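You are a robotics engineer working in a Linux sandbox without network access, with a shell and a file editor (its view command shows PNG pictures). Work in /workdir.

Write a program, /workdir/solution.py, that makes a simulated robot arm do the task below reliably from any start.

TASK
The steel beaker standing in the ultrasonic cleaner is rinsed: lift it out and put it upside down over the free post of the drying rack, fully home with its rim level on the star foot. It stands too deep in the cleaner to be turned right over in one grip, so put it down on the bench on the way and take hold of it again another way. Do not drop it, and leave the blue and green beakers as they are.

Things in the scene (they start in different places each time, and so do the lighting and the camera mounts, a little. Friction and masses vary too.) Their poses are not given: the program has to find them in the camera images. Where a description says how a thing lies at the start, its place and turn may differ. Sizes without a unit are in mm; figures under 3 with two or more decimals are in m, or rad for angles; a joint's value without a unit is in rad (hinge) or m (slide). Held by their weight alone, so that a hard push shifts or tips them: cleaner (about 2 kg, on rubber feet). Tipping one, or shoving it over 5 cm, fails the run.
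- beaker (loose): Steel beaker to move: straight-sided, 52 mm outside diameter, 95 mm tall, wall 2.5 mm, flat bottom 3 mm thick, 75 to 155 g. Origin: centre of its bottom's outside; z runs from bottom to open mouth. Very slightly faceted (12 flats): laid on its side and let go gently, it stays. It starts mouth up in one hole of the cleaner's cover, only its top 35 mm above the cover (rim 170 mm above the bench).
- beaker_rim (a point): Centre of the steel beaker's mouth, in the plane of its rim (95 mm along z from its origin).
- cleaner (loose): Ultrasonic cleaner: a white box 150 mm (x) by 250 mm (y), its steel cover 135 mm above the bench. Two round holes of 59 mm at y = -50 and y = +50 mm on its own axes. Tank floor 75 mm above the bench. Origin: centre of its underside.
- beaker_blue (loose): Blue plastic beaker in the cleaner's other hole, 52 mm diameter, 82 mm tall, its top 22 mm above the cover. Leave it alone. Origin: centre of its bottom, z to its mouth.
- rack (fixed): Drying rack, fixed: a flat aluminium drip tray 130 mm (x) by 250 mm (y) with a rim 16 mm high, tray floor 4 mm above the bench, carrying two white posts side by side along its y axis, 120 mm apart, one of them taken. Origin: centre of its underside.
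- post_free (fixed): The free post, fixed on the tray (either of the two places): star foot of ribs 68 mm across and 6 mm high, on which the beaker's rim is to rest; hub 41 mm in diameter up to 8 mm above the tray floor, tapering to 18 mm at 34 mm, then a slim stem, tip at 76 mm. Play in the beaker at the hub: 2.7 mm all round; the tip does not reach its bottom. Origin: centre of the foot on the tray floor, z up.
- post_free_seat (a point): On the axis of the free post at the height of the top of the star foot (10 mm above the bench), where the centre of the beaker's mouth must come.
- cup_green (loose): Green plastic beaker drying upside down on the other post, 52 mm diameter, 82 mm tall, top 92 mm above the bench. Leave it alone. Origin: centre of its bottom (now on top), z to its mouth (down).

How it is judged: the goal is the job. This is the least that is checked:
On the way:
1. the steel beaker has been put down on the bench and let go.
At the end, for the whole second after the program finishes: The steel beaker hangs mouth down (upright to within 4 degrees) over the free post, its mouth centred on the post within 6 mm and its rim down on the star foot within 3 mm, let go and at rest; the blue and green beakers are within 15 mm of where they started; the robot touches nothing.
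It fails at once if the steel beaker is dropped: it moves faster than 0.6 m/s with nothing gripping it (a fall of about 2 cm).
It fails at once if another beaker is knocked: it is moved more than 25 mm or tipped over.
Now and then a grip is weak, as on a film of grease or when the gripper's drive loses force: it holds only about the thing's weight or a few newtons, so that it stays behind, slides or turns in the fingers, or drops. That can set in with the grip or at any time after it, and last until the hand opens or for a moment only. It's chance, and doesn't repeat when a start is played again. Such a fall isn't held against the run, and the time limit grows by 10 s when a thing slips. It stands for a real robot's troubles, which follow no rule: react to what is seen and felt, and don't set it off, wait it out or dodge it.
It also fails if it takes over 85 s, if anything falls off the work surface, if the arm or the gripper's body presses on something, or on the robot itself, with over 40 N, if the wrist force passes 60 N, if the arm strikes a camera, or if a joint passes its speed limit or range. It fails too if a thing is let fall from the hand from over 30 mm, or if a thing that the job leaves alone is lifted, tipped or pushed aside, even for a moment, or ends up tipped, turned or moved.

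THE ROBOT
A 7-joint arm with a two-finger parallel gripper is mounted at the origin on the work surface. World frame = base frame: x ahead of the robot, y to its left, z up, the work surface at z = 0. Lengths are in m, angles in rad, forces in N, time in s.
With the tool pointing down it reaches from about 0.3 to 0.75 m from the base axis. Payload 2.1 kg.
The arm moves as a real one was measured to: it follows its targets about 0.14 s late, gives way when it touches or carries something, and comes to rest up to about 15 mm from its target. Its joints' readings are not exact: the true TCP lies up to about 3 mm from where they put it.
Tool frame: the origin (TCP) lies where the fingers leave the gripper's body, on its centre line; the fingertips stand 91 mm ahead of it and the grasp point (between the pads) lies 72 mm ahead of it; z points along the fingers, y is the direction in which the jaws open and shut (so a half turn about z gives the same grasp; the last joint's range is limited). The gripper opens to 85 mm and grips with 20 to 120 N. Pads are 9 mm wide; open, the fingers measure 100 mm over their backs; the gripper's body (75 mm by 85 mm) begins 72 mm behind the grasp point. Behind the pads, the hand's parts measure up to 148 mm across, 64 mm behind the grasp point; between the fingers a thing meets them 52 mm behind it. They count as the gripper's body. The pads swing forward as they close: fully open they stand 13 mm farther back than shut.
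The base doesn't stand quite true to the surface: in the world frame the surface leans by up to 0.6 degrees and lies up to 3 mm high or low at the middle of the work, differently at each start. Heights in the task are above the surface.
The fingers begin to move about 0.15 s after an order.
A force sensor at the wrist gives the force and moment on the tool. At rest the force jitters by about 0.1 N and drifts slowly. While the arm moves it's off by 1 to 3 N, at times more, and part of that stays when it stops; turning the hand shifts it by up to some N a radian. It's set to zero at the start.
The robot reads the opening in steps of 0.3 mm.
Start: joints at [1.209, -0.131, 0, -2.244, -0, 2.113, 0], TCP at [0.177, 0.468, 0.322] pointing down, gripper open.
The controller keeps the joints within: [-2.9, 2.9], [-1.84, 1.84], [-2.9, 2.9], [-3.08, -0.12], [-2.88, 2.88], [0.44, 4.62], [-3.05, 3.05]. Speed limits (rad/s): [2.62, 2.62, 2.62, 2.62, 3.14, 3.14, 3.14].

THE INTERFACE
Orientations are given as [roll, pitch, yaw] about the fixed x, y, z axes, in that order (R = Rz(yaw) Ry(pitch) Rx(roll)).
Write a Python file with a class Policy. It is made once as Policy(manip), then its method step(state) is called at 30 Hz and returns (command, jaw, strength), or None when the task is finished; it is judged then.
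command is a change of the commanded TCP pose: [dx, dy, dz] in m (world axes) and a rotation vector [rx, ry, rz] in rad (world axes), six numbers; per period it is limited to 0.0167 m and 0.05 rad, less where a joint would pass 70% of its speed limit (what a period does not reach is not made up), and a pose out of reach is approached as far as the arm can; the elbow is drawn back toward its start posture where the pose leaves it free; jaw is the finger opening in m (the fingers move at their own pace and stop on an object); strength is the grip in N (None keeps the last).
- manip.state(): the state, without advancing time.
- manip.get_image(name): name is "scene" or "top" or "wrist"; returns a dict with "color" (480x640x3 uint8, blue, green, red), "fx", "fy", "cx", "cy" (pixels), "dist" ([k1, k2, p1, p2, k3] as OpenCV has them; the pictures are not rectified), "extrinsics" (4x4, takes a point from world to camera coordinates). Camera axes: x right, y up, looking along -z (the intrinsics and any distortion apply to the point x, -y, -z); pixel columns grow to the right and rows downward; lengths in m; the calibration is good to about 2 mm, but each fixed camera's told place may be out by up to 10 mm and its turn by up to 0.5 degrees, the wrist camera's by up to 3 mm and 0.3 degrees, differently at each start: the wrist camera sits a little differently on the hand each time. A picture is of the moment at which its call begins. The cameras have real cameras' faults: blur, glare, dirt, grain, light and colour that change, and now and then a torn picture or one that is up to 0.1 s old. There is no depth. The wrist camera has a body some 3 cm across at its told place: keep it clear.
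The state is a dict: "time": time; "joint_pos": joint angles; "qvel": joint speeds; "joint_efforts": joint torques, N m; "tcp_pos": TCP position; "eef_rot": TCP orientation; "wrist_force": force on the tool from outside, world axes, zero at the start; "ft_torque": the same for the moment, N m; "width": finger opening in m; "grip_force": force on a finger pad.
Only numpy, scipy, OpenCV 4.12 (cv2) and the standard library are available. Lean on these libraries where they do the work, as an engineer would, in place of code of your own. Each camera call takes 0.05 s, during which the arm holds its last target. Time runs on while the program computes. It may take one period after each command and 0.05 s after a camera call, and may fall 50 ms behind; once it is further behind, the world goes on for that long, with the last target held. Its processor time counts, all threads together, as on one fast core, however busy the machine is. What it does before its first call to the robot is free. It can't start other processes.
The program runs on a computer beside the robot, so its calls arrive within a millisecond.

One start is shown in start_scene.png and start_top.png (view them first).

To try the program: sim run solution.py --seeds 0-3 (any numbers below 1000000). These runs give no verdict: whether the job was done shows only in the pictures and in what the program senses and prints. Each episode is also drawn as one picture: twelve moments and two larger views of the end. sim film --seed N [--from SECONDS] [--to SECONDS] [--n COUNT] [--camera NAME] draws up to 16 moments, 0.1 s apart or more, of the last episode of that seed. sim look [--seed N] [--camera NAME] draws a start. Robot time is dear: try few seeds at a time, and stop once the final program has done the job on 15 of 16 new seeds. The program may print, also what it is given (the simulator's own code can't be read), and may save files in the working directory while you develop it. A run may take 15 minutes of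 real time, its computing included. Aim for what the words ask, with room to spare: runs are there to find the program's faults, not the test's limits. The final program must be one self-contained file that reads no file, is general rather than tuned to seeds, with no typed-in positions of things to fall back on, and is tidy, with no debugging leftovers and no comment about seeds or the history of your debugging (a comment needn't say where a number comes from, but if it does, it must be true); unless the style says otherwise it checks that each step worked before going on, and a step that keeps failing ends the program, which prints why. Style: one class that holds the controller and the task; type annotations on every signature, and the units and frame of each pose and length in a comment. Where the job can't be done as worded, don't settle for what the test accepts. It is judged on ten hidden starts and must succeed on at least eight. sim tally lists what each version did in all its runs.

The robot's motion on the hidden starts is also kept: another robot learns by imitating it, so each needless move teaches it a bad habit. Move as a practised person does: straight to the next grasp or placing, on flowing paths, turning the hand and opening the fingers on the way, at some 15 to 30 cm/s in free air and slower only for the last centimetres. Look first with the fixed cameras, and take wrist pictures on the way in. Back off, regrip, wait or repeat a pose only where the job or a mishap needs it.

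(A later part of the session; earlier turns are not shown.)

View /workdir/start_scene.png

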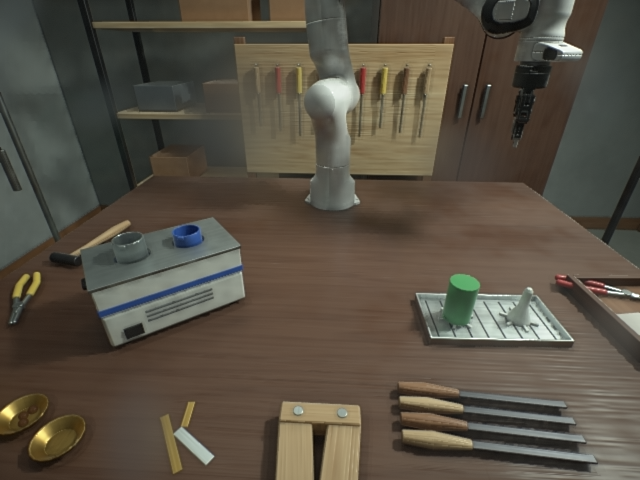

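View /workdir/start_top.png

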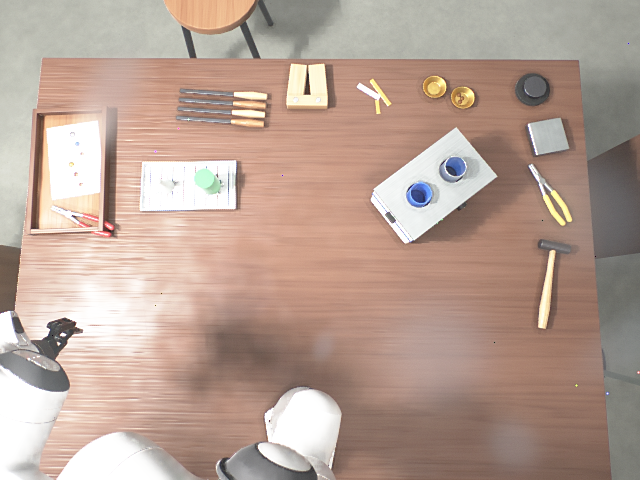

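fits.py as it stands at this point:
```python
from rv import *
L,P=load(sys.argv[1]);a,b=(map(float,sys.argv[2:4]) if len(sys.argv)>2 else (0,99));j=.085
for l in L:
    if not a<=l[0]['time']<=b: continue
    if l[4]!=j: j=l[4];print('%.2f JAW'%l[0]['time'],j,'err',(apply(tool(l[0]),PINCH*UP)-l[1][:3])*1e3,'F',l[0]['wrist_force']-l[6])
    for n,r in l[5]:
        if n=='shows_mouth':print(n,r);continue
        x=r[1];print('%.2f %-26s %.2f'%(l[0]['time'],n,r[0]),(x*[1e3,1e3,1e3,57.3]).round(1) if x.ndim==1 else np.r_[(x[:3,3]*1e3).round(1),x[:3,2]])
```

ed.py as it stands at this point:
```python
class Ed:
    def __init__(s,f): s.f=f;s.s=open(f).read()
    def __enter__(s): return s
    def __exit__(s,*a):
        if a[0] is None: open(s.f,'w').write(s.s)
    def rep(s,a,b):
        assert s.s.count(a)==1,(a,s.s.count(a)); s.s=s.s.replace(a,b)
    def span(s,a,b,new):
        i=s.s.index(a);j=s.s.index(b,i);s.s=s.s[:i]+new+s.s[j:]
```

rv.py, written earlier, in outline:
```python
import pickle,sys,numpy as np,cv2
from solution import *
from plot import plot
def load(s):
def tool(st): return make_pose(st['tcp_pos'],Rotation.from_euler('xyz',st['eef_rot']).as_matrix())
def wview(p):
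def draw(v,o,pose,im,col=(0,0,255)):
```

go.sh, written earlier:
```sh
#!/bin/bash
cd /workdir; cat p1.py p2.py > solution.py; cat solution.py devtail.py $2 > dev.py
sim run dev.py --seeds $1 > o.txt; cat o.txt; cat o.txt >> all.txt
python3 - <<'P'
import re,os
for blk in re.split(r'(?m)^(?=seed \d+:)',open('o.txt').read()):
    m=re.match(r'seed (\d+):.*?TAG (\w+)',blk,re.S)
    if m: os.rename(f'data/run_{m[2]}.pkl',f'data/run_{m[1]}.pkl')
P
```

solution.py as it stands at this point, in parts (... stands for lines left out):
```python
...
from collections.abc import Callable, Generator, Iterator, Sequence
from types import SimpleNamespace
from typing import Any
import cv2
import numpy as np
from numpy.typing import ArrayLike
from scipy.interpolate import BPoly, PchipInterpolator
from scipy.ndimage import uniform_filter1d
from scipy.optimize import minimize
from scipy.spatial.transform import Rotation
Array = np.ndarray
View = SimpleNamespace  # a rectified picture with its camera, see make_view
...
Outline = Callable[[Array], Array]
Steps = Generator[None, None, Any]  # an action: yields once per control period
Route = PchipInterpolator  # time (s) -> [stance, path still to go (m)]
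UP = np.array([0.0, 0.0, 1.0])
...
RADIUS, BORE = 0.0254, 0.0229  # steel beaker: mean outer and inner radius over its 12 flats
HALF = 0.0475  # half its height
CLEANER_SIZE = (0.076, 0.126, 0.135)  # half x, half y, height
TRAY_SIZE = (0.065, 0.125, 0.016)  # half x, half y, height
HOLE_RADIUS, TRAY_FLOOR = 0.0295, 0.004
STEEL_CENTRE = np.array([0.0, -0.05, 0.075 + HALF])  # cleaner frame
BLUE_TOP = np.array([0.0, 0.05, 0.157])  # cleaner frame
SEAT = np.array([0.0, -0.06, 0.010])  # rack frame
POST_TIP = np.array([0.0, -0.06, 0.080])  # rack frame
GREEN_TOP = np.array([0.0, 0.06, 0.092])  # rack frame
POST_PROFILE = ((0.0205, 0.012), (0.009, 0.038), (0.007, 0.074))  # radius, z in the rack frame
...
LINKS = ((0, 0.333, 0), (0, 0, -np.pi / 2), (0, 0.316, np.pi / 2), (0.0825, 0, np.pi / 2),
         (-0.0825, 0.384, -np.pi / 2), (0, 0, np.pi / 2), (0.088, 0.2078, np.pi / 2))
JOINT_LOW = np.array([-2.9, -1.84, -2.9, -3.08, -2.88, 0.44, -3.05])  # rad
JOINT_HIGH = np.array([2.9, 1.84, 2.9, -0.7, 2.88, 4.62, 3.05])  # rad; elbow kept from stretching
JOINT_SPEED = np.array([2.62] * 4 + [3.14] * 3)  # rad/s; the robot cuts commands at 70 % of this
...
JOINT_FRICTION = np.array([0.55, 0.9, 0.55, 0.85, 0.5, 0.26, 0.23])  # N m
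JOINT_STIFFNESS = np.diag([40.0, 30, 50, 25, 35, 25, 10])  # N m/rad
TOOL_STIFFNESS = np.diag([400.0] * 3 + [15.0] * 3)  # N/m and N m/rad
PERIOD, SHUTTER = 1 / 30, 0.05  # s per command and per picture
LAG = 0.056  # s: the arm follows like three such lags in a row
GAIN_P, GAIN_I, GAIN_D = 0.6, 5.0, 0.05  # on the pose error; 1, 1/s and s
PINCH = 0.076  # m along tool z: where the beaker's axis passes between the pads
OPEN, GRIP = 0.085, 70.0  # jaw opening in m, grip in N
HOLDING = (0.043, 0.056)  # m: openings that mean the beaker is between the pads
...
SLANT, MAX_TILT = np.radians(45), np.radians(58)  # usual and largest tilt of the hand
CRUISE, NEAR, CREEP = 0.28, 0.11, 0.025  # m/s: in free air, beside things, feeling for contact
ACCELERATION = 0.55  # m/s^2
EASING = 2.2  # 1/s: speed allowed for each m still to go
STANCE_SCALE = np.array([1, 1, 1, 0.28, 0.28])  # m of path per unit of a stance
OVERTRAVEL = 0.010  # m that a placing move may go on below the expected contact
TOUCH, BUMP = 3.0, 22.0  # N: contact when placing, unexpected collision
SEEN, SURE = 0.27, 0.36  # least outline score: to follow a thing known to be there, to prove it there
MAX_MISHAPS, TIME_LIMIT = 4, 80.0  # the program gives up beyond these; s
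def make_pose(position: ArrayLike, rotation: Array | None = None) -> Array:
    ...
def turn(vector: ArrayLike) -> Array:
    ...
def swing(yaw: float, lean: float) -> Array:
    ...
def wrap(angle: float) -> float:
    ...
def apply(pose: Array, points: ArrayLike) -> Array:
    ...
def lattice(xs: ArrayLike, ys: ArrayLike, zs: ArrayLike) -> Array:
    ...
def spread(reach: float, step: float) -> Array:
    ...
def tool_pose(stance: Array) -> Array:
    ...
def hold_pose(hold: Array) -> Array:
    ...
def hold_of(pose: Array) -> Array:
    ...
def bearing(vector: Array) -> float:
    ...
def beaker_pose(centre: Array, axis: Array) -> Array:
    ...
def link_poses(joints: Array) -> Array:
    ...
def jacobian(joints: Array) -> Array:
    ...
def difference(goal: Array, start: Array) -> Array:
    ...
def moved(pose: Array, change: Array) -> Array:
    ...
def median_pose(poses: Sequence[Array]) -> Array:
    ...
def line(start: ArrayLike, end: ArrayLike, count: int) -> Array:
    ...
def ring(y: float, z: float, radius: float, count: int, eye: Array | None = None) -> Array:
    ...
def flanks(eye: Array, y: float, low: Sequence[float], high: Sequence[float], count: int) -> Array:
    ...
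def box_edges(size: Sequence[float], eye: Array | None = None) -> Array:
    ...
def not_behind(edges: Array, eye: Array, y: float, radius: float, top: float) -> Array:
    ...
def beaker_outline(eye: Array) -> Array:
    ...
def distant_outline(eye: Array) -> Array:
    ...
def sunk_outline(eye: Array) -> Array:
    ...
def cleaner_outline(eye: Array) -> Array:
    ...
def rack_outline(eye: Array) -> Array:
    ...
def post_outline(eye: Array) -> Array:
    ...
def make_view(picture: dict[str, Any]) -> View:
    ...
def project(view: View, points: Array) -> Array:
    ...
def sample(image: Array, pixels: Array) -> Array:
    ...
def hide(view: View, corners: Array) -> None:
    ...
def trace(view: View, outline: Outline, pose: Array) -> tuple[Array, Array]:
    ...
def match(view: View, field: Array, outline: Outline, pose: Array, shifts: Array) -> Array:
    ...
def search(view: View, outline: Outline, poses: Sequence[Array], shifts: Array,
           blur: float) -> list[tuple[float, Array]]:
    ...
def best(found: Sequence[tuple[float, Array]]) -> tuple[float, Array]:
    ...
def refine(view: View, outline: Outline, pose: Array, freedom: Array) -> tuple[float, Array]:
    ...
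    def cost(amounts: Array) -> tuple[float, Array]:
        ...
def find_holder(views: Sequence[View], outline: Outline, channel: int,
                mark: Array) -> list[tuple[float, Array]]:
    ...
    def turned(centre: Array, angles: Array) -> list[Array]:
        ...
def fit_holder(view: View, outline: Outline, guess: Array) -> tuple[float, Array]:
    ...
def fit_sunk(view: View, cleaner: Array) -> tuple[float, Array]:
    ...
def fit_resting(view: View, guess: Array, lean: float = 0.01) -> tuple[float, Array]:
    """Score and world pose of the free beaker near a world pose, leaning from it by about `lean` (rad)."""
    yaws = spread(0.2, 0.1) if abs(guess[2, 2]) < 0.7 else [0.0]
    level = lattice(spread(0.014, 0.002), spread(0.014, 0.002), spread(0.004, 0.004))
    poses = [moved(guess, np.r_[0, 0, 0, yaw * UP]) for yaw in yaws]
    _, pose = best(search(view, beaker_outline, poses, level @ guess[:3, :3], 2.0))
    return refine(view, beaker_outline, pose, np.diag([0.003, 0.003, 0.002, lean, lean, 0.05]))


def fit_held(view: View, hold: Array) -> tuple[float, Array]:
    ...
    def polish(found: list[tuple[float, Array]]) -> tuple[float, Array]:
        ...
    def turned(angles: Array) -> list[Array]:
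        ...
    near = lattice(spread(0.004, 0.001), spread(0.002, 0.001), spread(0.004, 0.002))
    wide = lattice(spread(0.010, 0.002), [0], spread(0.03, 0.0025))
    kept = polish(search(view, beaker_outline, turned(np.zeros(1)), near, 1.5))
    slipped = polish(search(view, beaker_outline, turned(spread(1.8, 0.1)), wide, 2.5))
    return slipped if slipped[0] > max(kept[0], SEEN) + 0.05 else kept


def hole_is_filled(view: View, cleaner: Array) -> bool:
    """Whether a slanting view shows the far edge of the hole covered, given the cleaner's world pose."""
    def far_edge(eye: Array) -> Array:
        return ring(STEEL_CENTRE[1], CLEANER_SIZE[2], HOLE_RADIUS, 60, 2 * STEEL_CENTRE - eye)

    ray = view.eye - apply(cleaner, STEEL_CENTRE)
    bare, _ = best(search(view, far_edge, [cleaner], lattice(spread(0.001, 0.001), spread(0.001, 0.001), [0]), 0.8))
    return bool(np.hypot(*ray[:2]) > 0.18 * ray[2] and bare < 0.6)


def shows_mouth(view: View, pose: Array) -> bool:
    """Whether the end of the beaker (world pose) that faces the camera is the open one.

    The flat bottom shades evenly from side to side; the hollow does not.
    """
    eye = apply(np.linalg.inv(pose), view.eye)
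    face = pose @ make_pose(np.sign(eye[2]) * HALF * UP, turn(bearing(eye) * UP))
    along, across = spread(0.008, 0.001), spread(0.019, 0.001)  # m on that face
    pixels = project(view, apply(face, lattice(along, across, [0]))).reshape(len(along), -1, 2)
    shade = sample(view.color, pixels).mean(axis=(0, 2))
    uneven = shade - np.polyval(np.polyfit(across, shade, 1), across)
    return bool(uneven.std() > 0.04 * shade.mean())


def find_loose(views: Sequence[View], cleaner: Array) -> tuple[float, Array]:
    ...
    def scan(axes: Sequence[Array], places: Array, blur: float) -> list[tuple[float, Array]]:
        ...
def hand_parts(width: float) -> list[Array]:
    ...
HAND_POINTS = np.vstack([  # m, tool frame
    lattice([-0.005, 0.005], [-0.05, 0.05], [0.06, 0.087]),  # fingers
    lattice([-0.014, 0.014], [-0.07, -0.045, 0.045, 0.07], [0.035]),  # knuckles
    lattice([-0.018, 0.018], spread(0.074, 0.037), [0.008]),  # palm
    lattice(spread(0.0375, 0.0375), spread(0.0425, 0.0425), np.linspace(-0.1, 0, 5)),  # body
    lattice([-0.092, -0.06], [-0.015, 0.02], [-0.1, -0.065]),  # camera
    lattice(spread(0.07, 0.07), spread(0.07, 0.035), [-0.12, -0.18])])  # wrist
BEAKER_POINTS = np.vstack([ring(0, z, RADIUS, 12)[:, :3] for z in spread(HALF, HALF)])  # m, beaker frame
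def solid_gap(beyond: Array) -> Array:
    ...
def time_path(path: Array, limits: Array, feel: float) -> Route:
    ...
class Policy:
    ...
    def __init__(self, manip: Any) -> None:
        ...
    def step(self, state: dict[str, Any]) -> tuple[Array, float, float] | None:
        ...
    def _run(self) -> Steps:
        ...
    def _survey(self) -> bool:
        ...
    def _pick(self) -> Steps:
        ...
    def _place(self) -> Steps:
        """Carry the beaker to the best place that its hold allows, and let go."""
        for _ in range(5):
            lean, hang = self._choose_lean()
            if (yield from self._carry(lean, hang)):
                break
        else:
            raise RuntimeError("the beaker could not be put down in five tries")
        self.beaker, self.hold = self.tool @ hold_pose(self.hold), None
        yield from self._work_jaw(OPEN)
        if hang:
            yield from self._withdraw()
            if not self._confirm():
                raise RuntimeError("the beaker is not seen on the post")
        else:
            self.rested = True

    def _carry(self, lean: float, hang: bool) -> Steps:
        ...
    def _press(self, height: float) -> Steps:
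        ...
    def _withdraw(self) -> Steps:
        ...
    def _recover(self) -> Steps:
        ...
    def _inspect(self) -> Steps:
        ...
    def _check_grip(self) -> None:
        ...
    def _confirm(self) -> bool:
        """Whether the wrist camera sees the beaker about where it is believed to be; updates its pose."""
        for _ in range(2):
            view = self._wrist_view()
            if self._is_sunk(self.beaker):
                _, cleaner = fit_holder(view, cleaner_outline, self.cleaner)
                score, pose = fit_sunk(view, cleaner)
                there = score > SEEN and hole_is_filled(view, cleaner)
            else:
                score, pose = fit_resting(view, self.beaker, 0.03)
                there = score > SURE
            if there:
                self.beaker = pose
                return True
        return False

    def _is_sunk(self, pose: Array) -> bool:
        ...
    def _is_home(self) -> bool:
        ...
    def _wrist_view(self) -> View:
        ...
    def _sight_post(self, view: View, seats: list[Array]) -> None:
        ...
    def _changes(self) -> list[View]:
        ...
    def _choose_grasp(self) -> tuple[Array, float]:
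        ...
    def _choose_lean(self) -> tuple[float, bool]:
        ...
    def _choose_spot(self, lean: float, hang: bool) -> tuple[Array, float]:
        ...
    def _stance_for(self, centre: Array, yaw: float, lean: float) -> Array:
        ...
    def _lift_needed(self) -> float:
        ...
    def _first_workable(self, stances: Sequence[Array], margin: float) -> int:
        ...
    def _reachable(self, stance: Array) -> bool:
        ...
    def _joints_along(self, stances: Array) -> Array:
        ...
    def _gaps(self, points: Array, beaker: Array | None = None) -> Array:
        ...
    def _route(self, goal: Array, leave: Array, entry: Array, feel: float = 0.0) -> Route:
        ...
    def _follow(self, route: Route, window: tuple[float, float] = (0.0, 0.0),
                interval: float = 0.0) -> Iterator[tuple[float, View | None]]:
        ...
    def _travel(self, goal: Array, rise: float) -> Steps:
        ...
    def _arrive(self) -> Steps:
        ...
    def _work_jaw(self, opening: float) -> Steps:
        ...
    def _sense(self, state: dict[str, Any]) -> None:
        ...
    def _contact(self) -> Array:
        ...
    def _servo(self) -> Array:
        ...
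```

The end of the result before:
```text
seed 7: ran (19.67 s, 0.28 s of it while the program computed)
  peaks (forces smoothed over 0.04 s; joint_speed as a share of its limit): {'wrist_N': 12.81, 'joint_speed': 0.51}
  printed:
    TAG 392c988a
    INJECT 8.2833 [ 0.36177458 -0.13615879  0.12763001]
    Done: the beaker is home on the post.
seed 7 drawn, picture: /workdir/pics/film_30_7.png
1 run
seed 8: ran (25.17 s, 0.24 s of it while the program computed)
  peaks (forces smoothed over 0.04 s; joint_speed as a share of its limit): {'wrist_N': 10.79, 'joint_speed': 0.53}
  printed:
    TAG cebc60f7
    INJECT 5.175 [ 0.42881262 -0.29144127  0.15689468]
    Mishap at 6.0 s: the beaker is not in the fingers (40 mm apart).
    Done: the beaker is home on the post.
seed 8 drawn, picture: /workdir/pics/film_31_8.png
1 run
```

```bash
cd /workdir; python3 fits.py 7 7.5 14; python3 fits.py 8 4.4 13; python3 rv.py 7 8 12 1; cp b.png c.png;  python3 rv.py 8 4.5 12 1
```

View /workdir/c.png

View /workdir/b.png

```text
7.52 JAW 0.0 err [  2.015 -22.956  16.558] F [-0.415 -0.052 -0.275]
7.83 fit_held                   0.50 [ 21.7   1.7  98.9 -45.5]
8.18 fit_held                   0.47 [ 21.8   1.7  99.1 -45.5]
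8.53 fit_held                   0.47 [ 19.9   1.6  98.9 -45.1]
8.88 fit_held                   0.03 [ 19.5  -0.3 103.6 -44.2]
9.05 JAW 0.085 err [4.069 0.12  1.   ] F [-2.61  -0.336 14.611]
10.83 fit_resting                0.11 [383.5   -93.5    40.1    -0.634  -0.774   0.002]
11.12 fit_resting                0.31 [371.    -94.3    44.1    -0.652  -0.758  -0.006]
11.40 fit_resting                0.26 [380.5   -96.8    42.8    -0.664  -0.748  -0.005]
11.68 fit_resting                0.43 [375.    -91.1    32.3    -0.652  -0.758  -0.008]
11.97 fit_resting                0.56 [373.1   -93.9    25.8    -0.654  -0.757  -0.006]
12.47 JAW 0.0 err [ 0.11  -1.244  1.496] F [-0.325 -0.187 -0.468]
13.05 fit_held                   0.47 [ -12.     1.    99.3 -136.1]
13.40 fit_held                   0.46 [ -12.     0.9   99.2 -136.1]
13.75 fit_held                   0.47 [ -11.9    1.    99.3 -136.1]
4.46 JAW 0.0 err [0.061 1.195 1.612] F [-0.28   0.098  0.299]
5.04 fit_held                   0.40 [ 21.7   1.5 102.2 -43.2]
5.39 fit_held                   0.44 [ 20.8   1.7 101.1 -42.5]
5.74 fit_held                   0.38 [ 47.    2.3 124.1 -41.8]
6.01 JAW 0.085 err [-3.909 -5.058  2.121] F [0.318 0.066 0.633]
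6.61 fit_holder_cleaner_outline 0.78 [ 413.  -339.8    1.2    0.     0.     1. ]
6.61 fit_sunk                   0.68 [ 428.8 -292.5  123.7    0.     0.     1. ]
6.61 fit_holder_cleaner_outline 0.77 [ 413.  -339.8    1.3    0.     0.     1. ]
6.61 fit_sunk                   0.67 [ 428.8 -292.5  123.8    0.     0.     1. ]
8.43 fit_holder_cleaner_outline 0.71 [ 413.1 -337.5    2.     0.     0.     1. ]
8.43 fit_sunk                   0.60 [ 428.7 -290.2  124.5    0.     0.     1. ]
8.51 fit_holder_cleaner_outline 0.71 [ 412.8 -338.9    1.9    0.     0.     1. ]
8.51 fit_sunk                   0.60 [ 428.8 -290.9  124.4    0.     0.     1. ]
8.79 fit_holder_cleaner_outline 0.71 [ 412.6 -339.     1.4    0.     0.     1. ]
8.79 fit_sunk                   0.60 [ 428.6 -291.5  123.8    0.     0.     1. ]
9.07 fit_holder_cleaner_outline 0.67 [ 412.9 -339.7    2.3    0.     0.     1. ]
9.07 fit_sunk                   0.55 [ 428.7 -291.8  124.     0.     0.     1. ]
9.36 fit_holder_cleaner_outline 0.67 [ 413.  -338.9    2.6    0.     0.     1. ]
9.36 fit_sunk                   0.53 [ 428.5 -292.1  122.9    0.     0.     1. ]
9.64 fit_holder_cleaner_outline 0.69 [ 412.8 -338.2    1.     0.     0.     1. ]
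9.64 fit_sunk                   0.60 [ 428.2 -291.   123.7    0.     0.     1. ]
9.93 fit_holder_cleaner_outline 0.70 [ 412.5 -338.6    0.4    0.     0.     1. ]
9.93 fit_sunk                   0.55 [ 428.  -291.4  123.1    0.     0.     1. ]
10.39 JAW 0.0 err [1.714 1.217 2.167] F [ 0.62   0.331 -0.078]
10.97 fit_held                   0.42 [ 21.5   1.8  99.4 -44.4]
11.32 fit_held                   0.45 [ 20.7   1.6 100.7 -42.7]
11.68 fit_held                   0.52 [ 21.4   1.8  99.1 -44.5]
12.03 fit_held                   0.42 [ 21.4   2.   99.3 -44.4]
12.34 fit_held                   0.52 [ 22.6   1.5 101.  -44.7]
12.66 fit_held                   0.51 [ 22.2   1.6 100.3 -44.7]
12.97 fit_held                   0.50 [ 22.1   1.8 100.5 -45. ]
```

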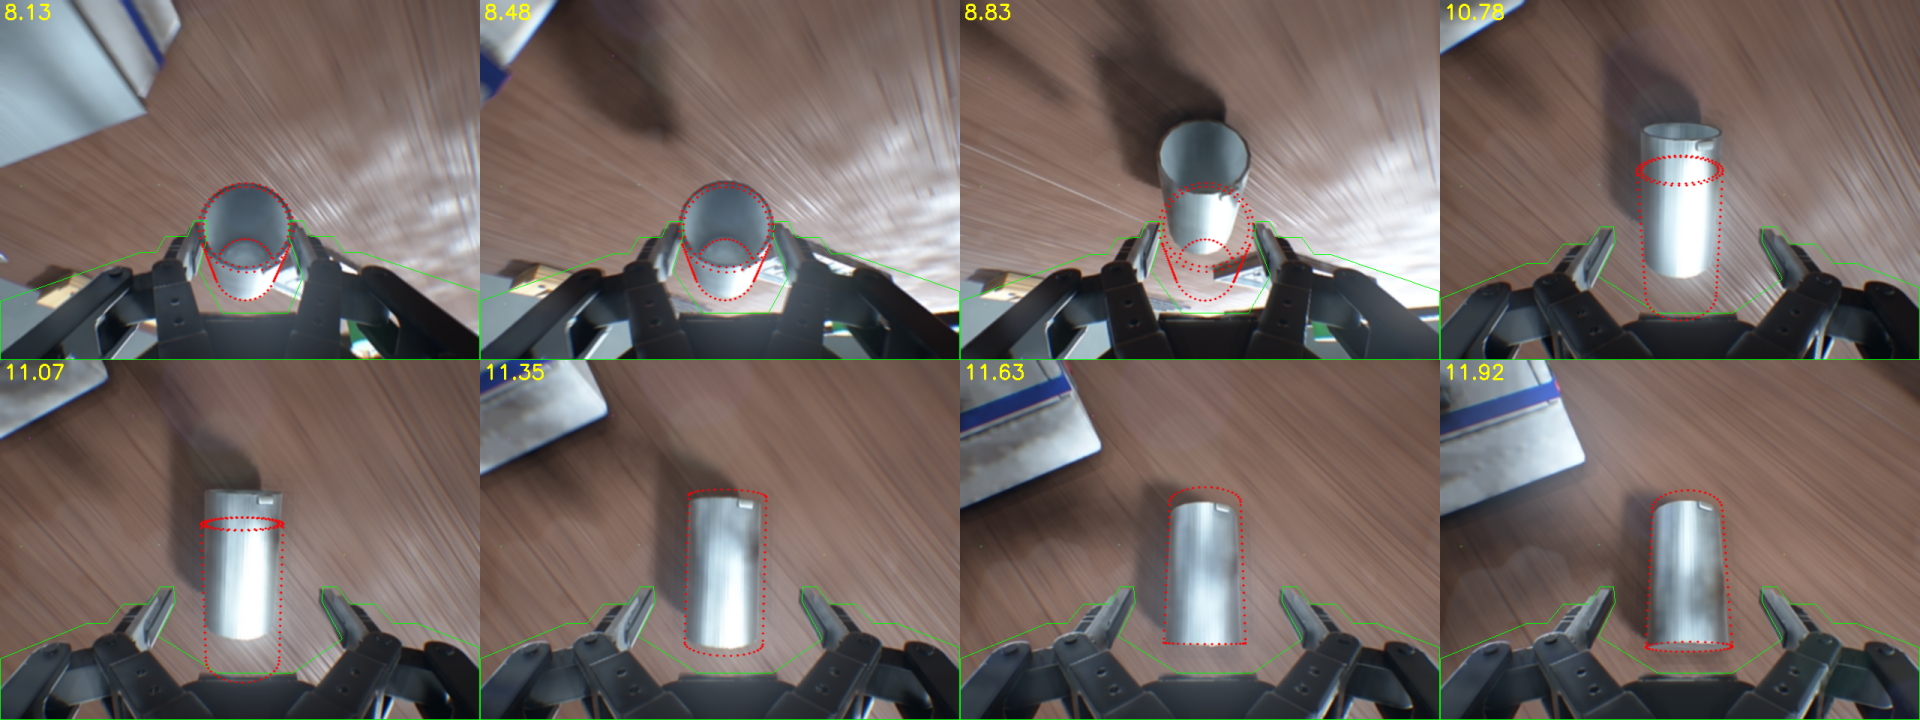

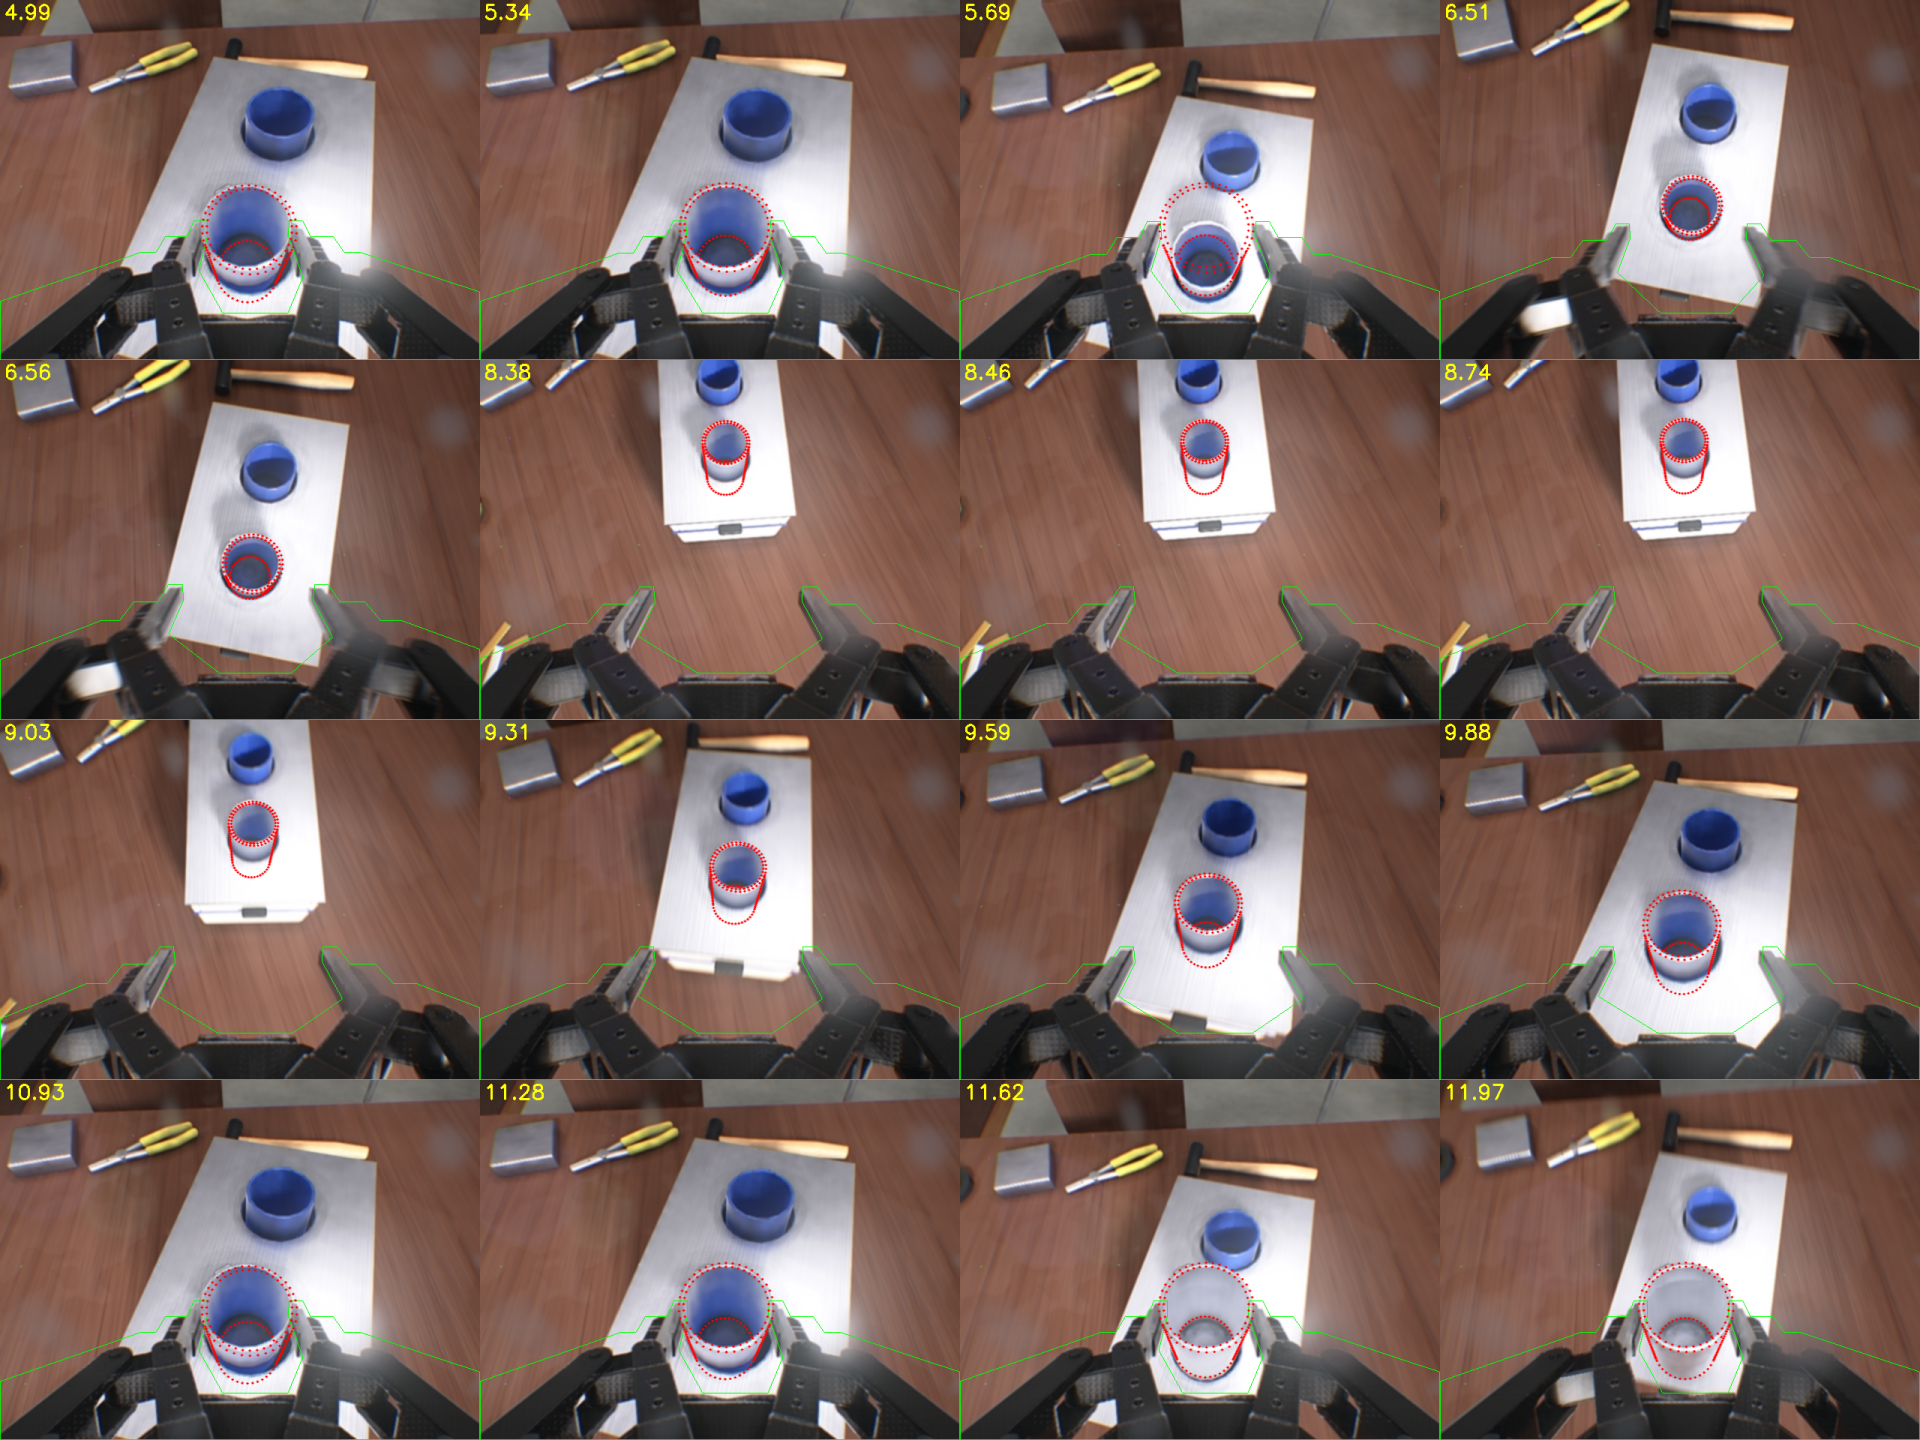

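```bash
cd /workdir; python3 - <<'E'
from ed import Ed
with Ed('p1.py') as e:
    e.span('def hole_is_filled','def shows_mouth','''def hole_is_bare(view: View, cleaner: Array) -> bool:
    """Whether the far edge of the steel beaker's hole shows, given the cleaner's world pose.

    From straight above that edge cannot be told from the beaker's rim, and the answer is no.
    """
    def far_edge(eye: Array) -> Array:
        away = (STEEL_CENTRE - eye) / np.hypot(*(STEEL_CENTRE - eye)[:2])
        return ring(STEEL_CENTRE[1], CLEANER_SIZE[2], HOLE_RADIUS, 60, STEEL_CENTRE + 2 * HOLE_RADIUS * away)

    ray = view.eye - apply(cleaner, STEEL_CENTRE)
    score, _ = best(search(view, far_edge, [cleaner], lattice(spread(0.002, 0.001), spread(0.002, 0.001), [0]), 0.8))
    DBG.append((round(np.hypot(*ray[:2])/ray[2],2),round(score,2)))
    return bool(np.hypot(*ray[:2]) > 0.2 * ray[2] and score > 0.7)
DBG=[]

''')
    e.span("    yaws = spread(0.2, 0.1) if","    return refine(view, beaker_outline, pose, np.diag",'''    lying = abs(guess[2, 2]) < 0.7
    poses = [moved(guess, np.r_[0, 0, 0, yaw * UP]) for yaw in spread(0.2 * lying, 0.1)]
    shifts = lattice(spread(0.022 if lying else 0.014, 0.002), spread(0.014, 0.002), spread(0.005, 0.005))
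    shifts = shifts @ turn(bearing(guess[:3, 2]) * UP).T @ guess[:3, :3]
    _, pose = best(search(view, beaker_outline, poses, shifts, 2.0))
''')
with Ed('p2.py') as e:
    e.rep("and hole_is_filled(view, cleaner)","and not hole_is_bare(view, cleaner)")
    e.rep("        else:\n            self.rested = True\n",'''        else:
            axis = self.beaker[:3, 2]
            lying = abs(axis[2]) < 0.7
            height = RADIUS if lying else HALF
            centre = np.r_[self.beaker[:2, 3], np.clip(self.beaker[2, 3], height - 0.005, height + 0.005)]
            self.beaker, self.rested = beaker_pose(centre, axis * ([1, 1, 0] if lying else UP)), True
''')
E
cat p1.py p2.py > solution.py; cat > t10.py <<'E'
from rv import *
import solution as S
for s in map(int,sys.argv[1:]):
    L,P=load(s);W=[p for p in P if p[0]=='wrist'];cl=W[-1][3]['cleaner'];S.DBG.clear();T=[]
    for p in W[:12]:
        v=wview(p);u=project(v,apply(cl,STEEL_CENTRE)[None])[0]
        if 20<u[1]<400:
            sc,c=fit_holder(v,cleaner_outline,cl);hole_is_bare(v,c);T.append('%s%.2f:%.2f'%('H' if p[3]['hold'] is not None else '',*S.DBG[-1]))
    print(s,' '.join(T))
E
python3 t10.py 0 1 3 6 7 8 12
(cat inj.py; echo "PLAN=(1,lambda s,t:t>1.5 and s.aim[4]<.05)") > i1.py; ./go.sh 9,10 i1.py; (cat inj.py; echo "PLAN=(2,lambda s,t:t>.8 and s.aim[4]<.55)") > i1.py; ./go.sh 11 i1.py
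```

```text
0 1.04:-0.13 0.81:-0.08 0.61:0.01 0.44:0.09 0.36:0.13 H0.30:0.12 H0.28:0.16 H0.20:0.04 H0.17:0.00 H0.19:0.61 H0.26:0.75
1 1.04:-0.04 0.84:-0.11 0.61:0.00 0.44:0.06 0.36:0.06 H0.30:0.10 H0.28:0.08 H0.20:0.50 H0.18:0.04 H0.23:0.73 H0.33:0.60 H0.49:0.30
3 1.00:-0.10 0.80:-0.09 0.59:-0.01 0.43:0.12 H0.30:0.04 H0.27:0.07 H0.20:0.37 H0.20:0.41 H0.26:0.49 H0.37:0.32
6 0.98:-0.12 0.78:-0.01 0.57:0.04 0.42:0.08 0.35:0.05 H0.29:0.07 H0.28:0.14 H0.23:0.31 H0.22:0.05 H0.27:0.83 H0.36:0.35
7 1.04:-0.11 0.82:-0.10 0.61:-0.00 0.44:0.03 0.36:0.04 H0.30:0.05 H0.27:0.08 H0.20:0.29 H0.17:0.02 H0.20:0.75 H0.27:0.72 H0.41:0.31
8 1.02:-0.12 0.81:-0.08 0.60:0.01 0.43:0.22 0.35:0.31 H0.30:0.18 H0.28:0.22 H0.21:0.32 0.14:0.74 0.14:0.71 0.48:0.11 0.49:0.16
12 1.09:-0.04 0.87:-0.07 0.61:0.06 0.44:0.05 0.36:0.17 H0.30:0.12 H0.28:0.14 H0.19:0.27 H0.16:0.13 H0.17:0.89 H0.22:0.80 H0.35:0.58
seed 9: ran (36.24 s, 2.08 s of it while the program computed)
  peaks (forces smoothed over 0.04 s; joint_speed as a share of its limit): {'wrist_N': 6.13, 'joint_speed': 0.51}
  printed:
    TAG c825966c
    INJECT 6.6417 [ 0.48041482 -0.17076075  0.26206091]
    Mishap at 7.4 s: the beaker is not in the fingers (38 mm apart).
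    Mishap at 10.6 s: the hand cannot get to where it is needed.
    The beaker has shifted in the fingers at 22.8 s.
    Done: the beaker is home on the post.
seed 10: ran (37.53 s, 1.2 s of it while the program computed)
  peaks (forces smoothed over 0.04 s; joint_speed as a share of its limit): {'wrist_N': 7.18, 'joint_speed': 0.49}
  printed:
    TAG 31b00be1
    INJECT 7.375 [ 0.45874186 -0.33040898  0.25097456]
    Mishap at 8.1 s: the beaker is not in the fingers (43 mm apart).
    Done: the beaker is home on the post.
seed 9 drawn, picture: /workdir/pics/film_33_9.png
seed 10 drawn, picture: /workdir/pics/film_33_10.png
2 run
seed 11: ran (30.32 s, 1.09 s of it while the program computed)
  peaks (forces smoothed over 0.04 s; joint_speed as a share of its limit): {'wrist_N': 3.96, 'joint_speed': 0.53}
  printed:
    TAG 54dd5aca
    INJECT 13.1083 [0.58197494 0.18707229 0.06809678]
    Mishap at 13.9 s: the beaker is not in the fingers (38 mm apart).
    Done: the beaker is home on the post.
seed 11 drawn, picture: /workdir/pics/film_34_11.png
1 run
```

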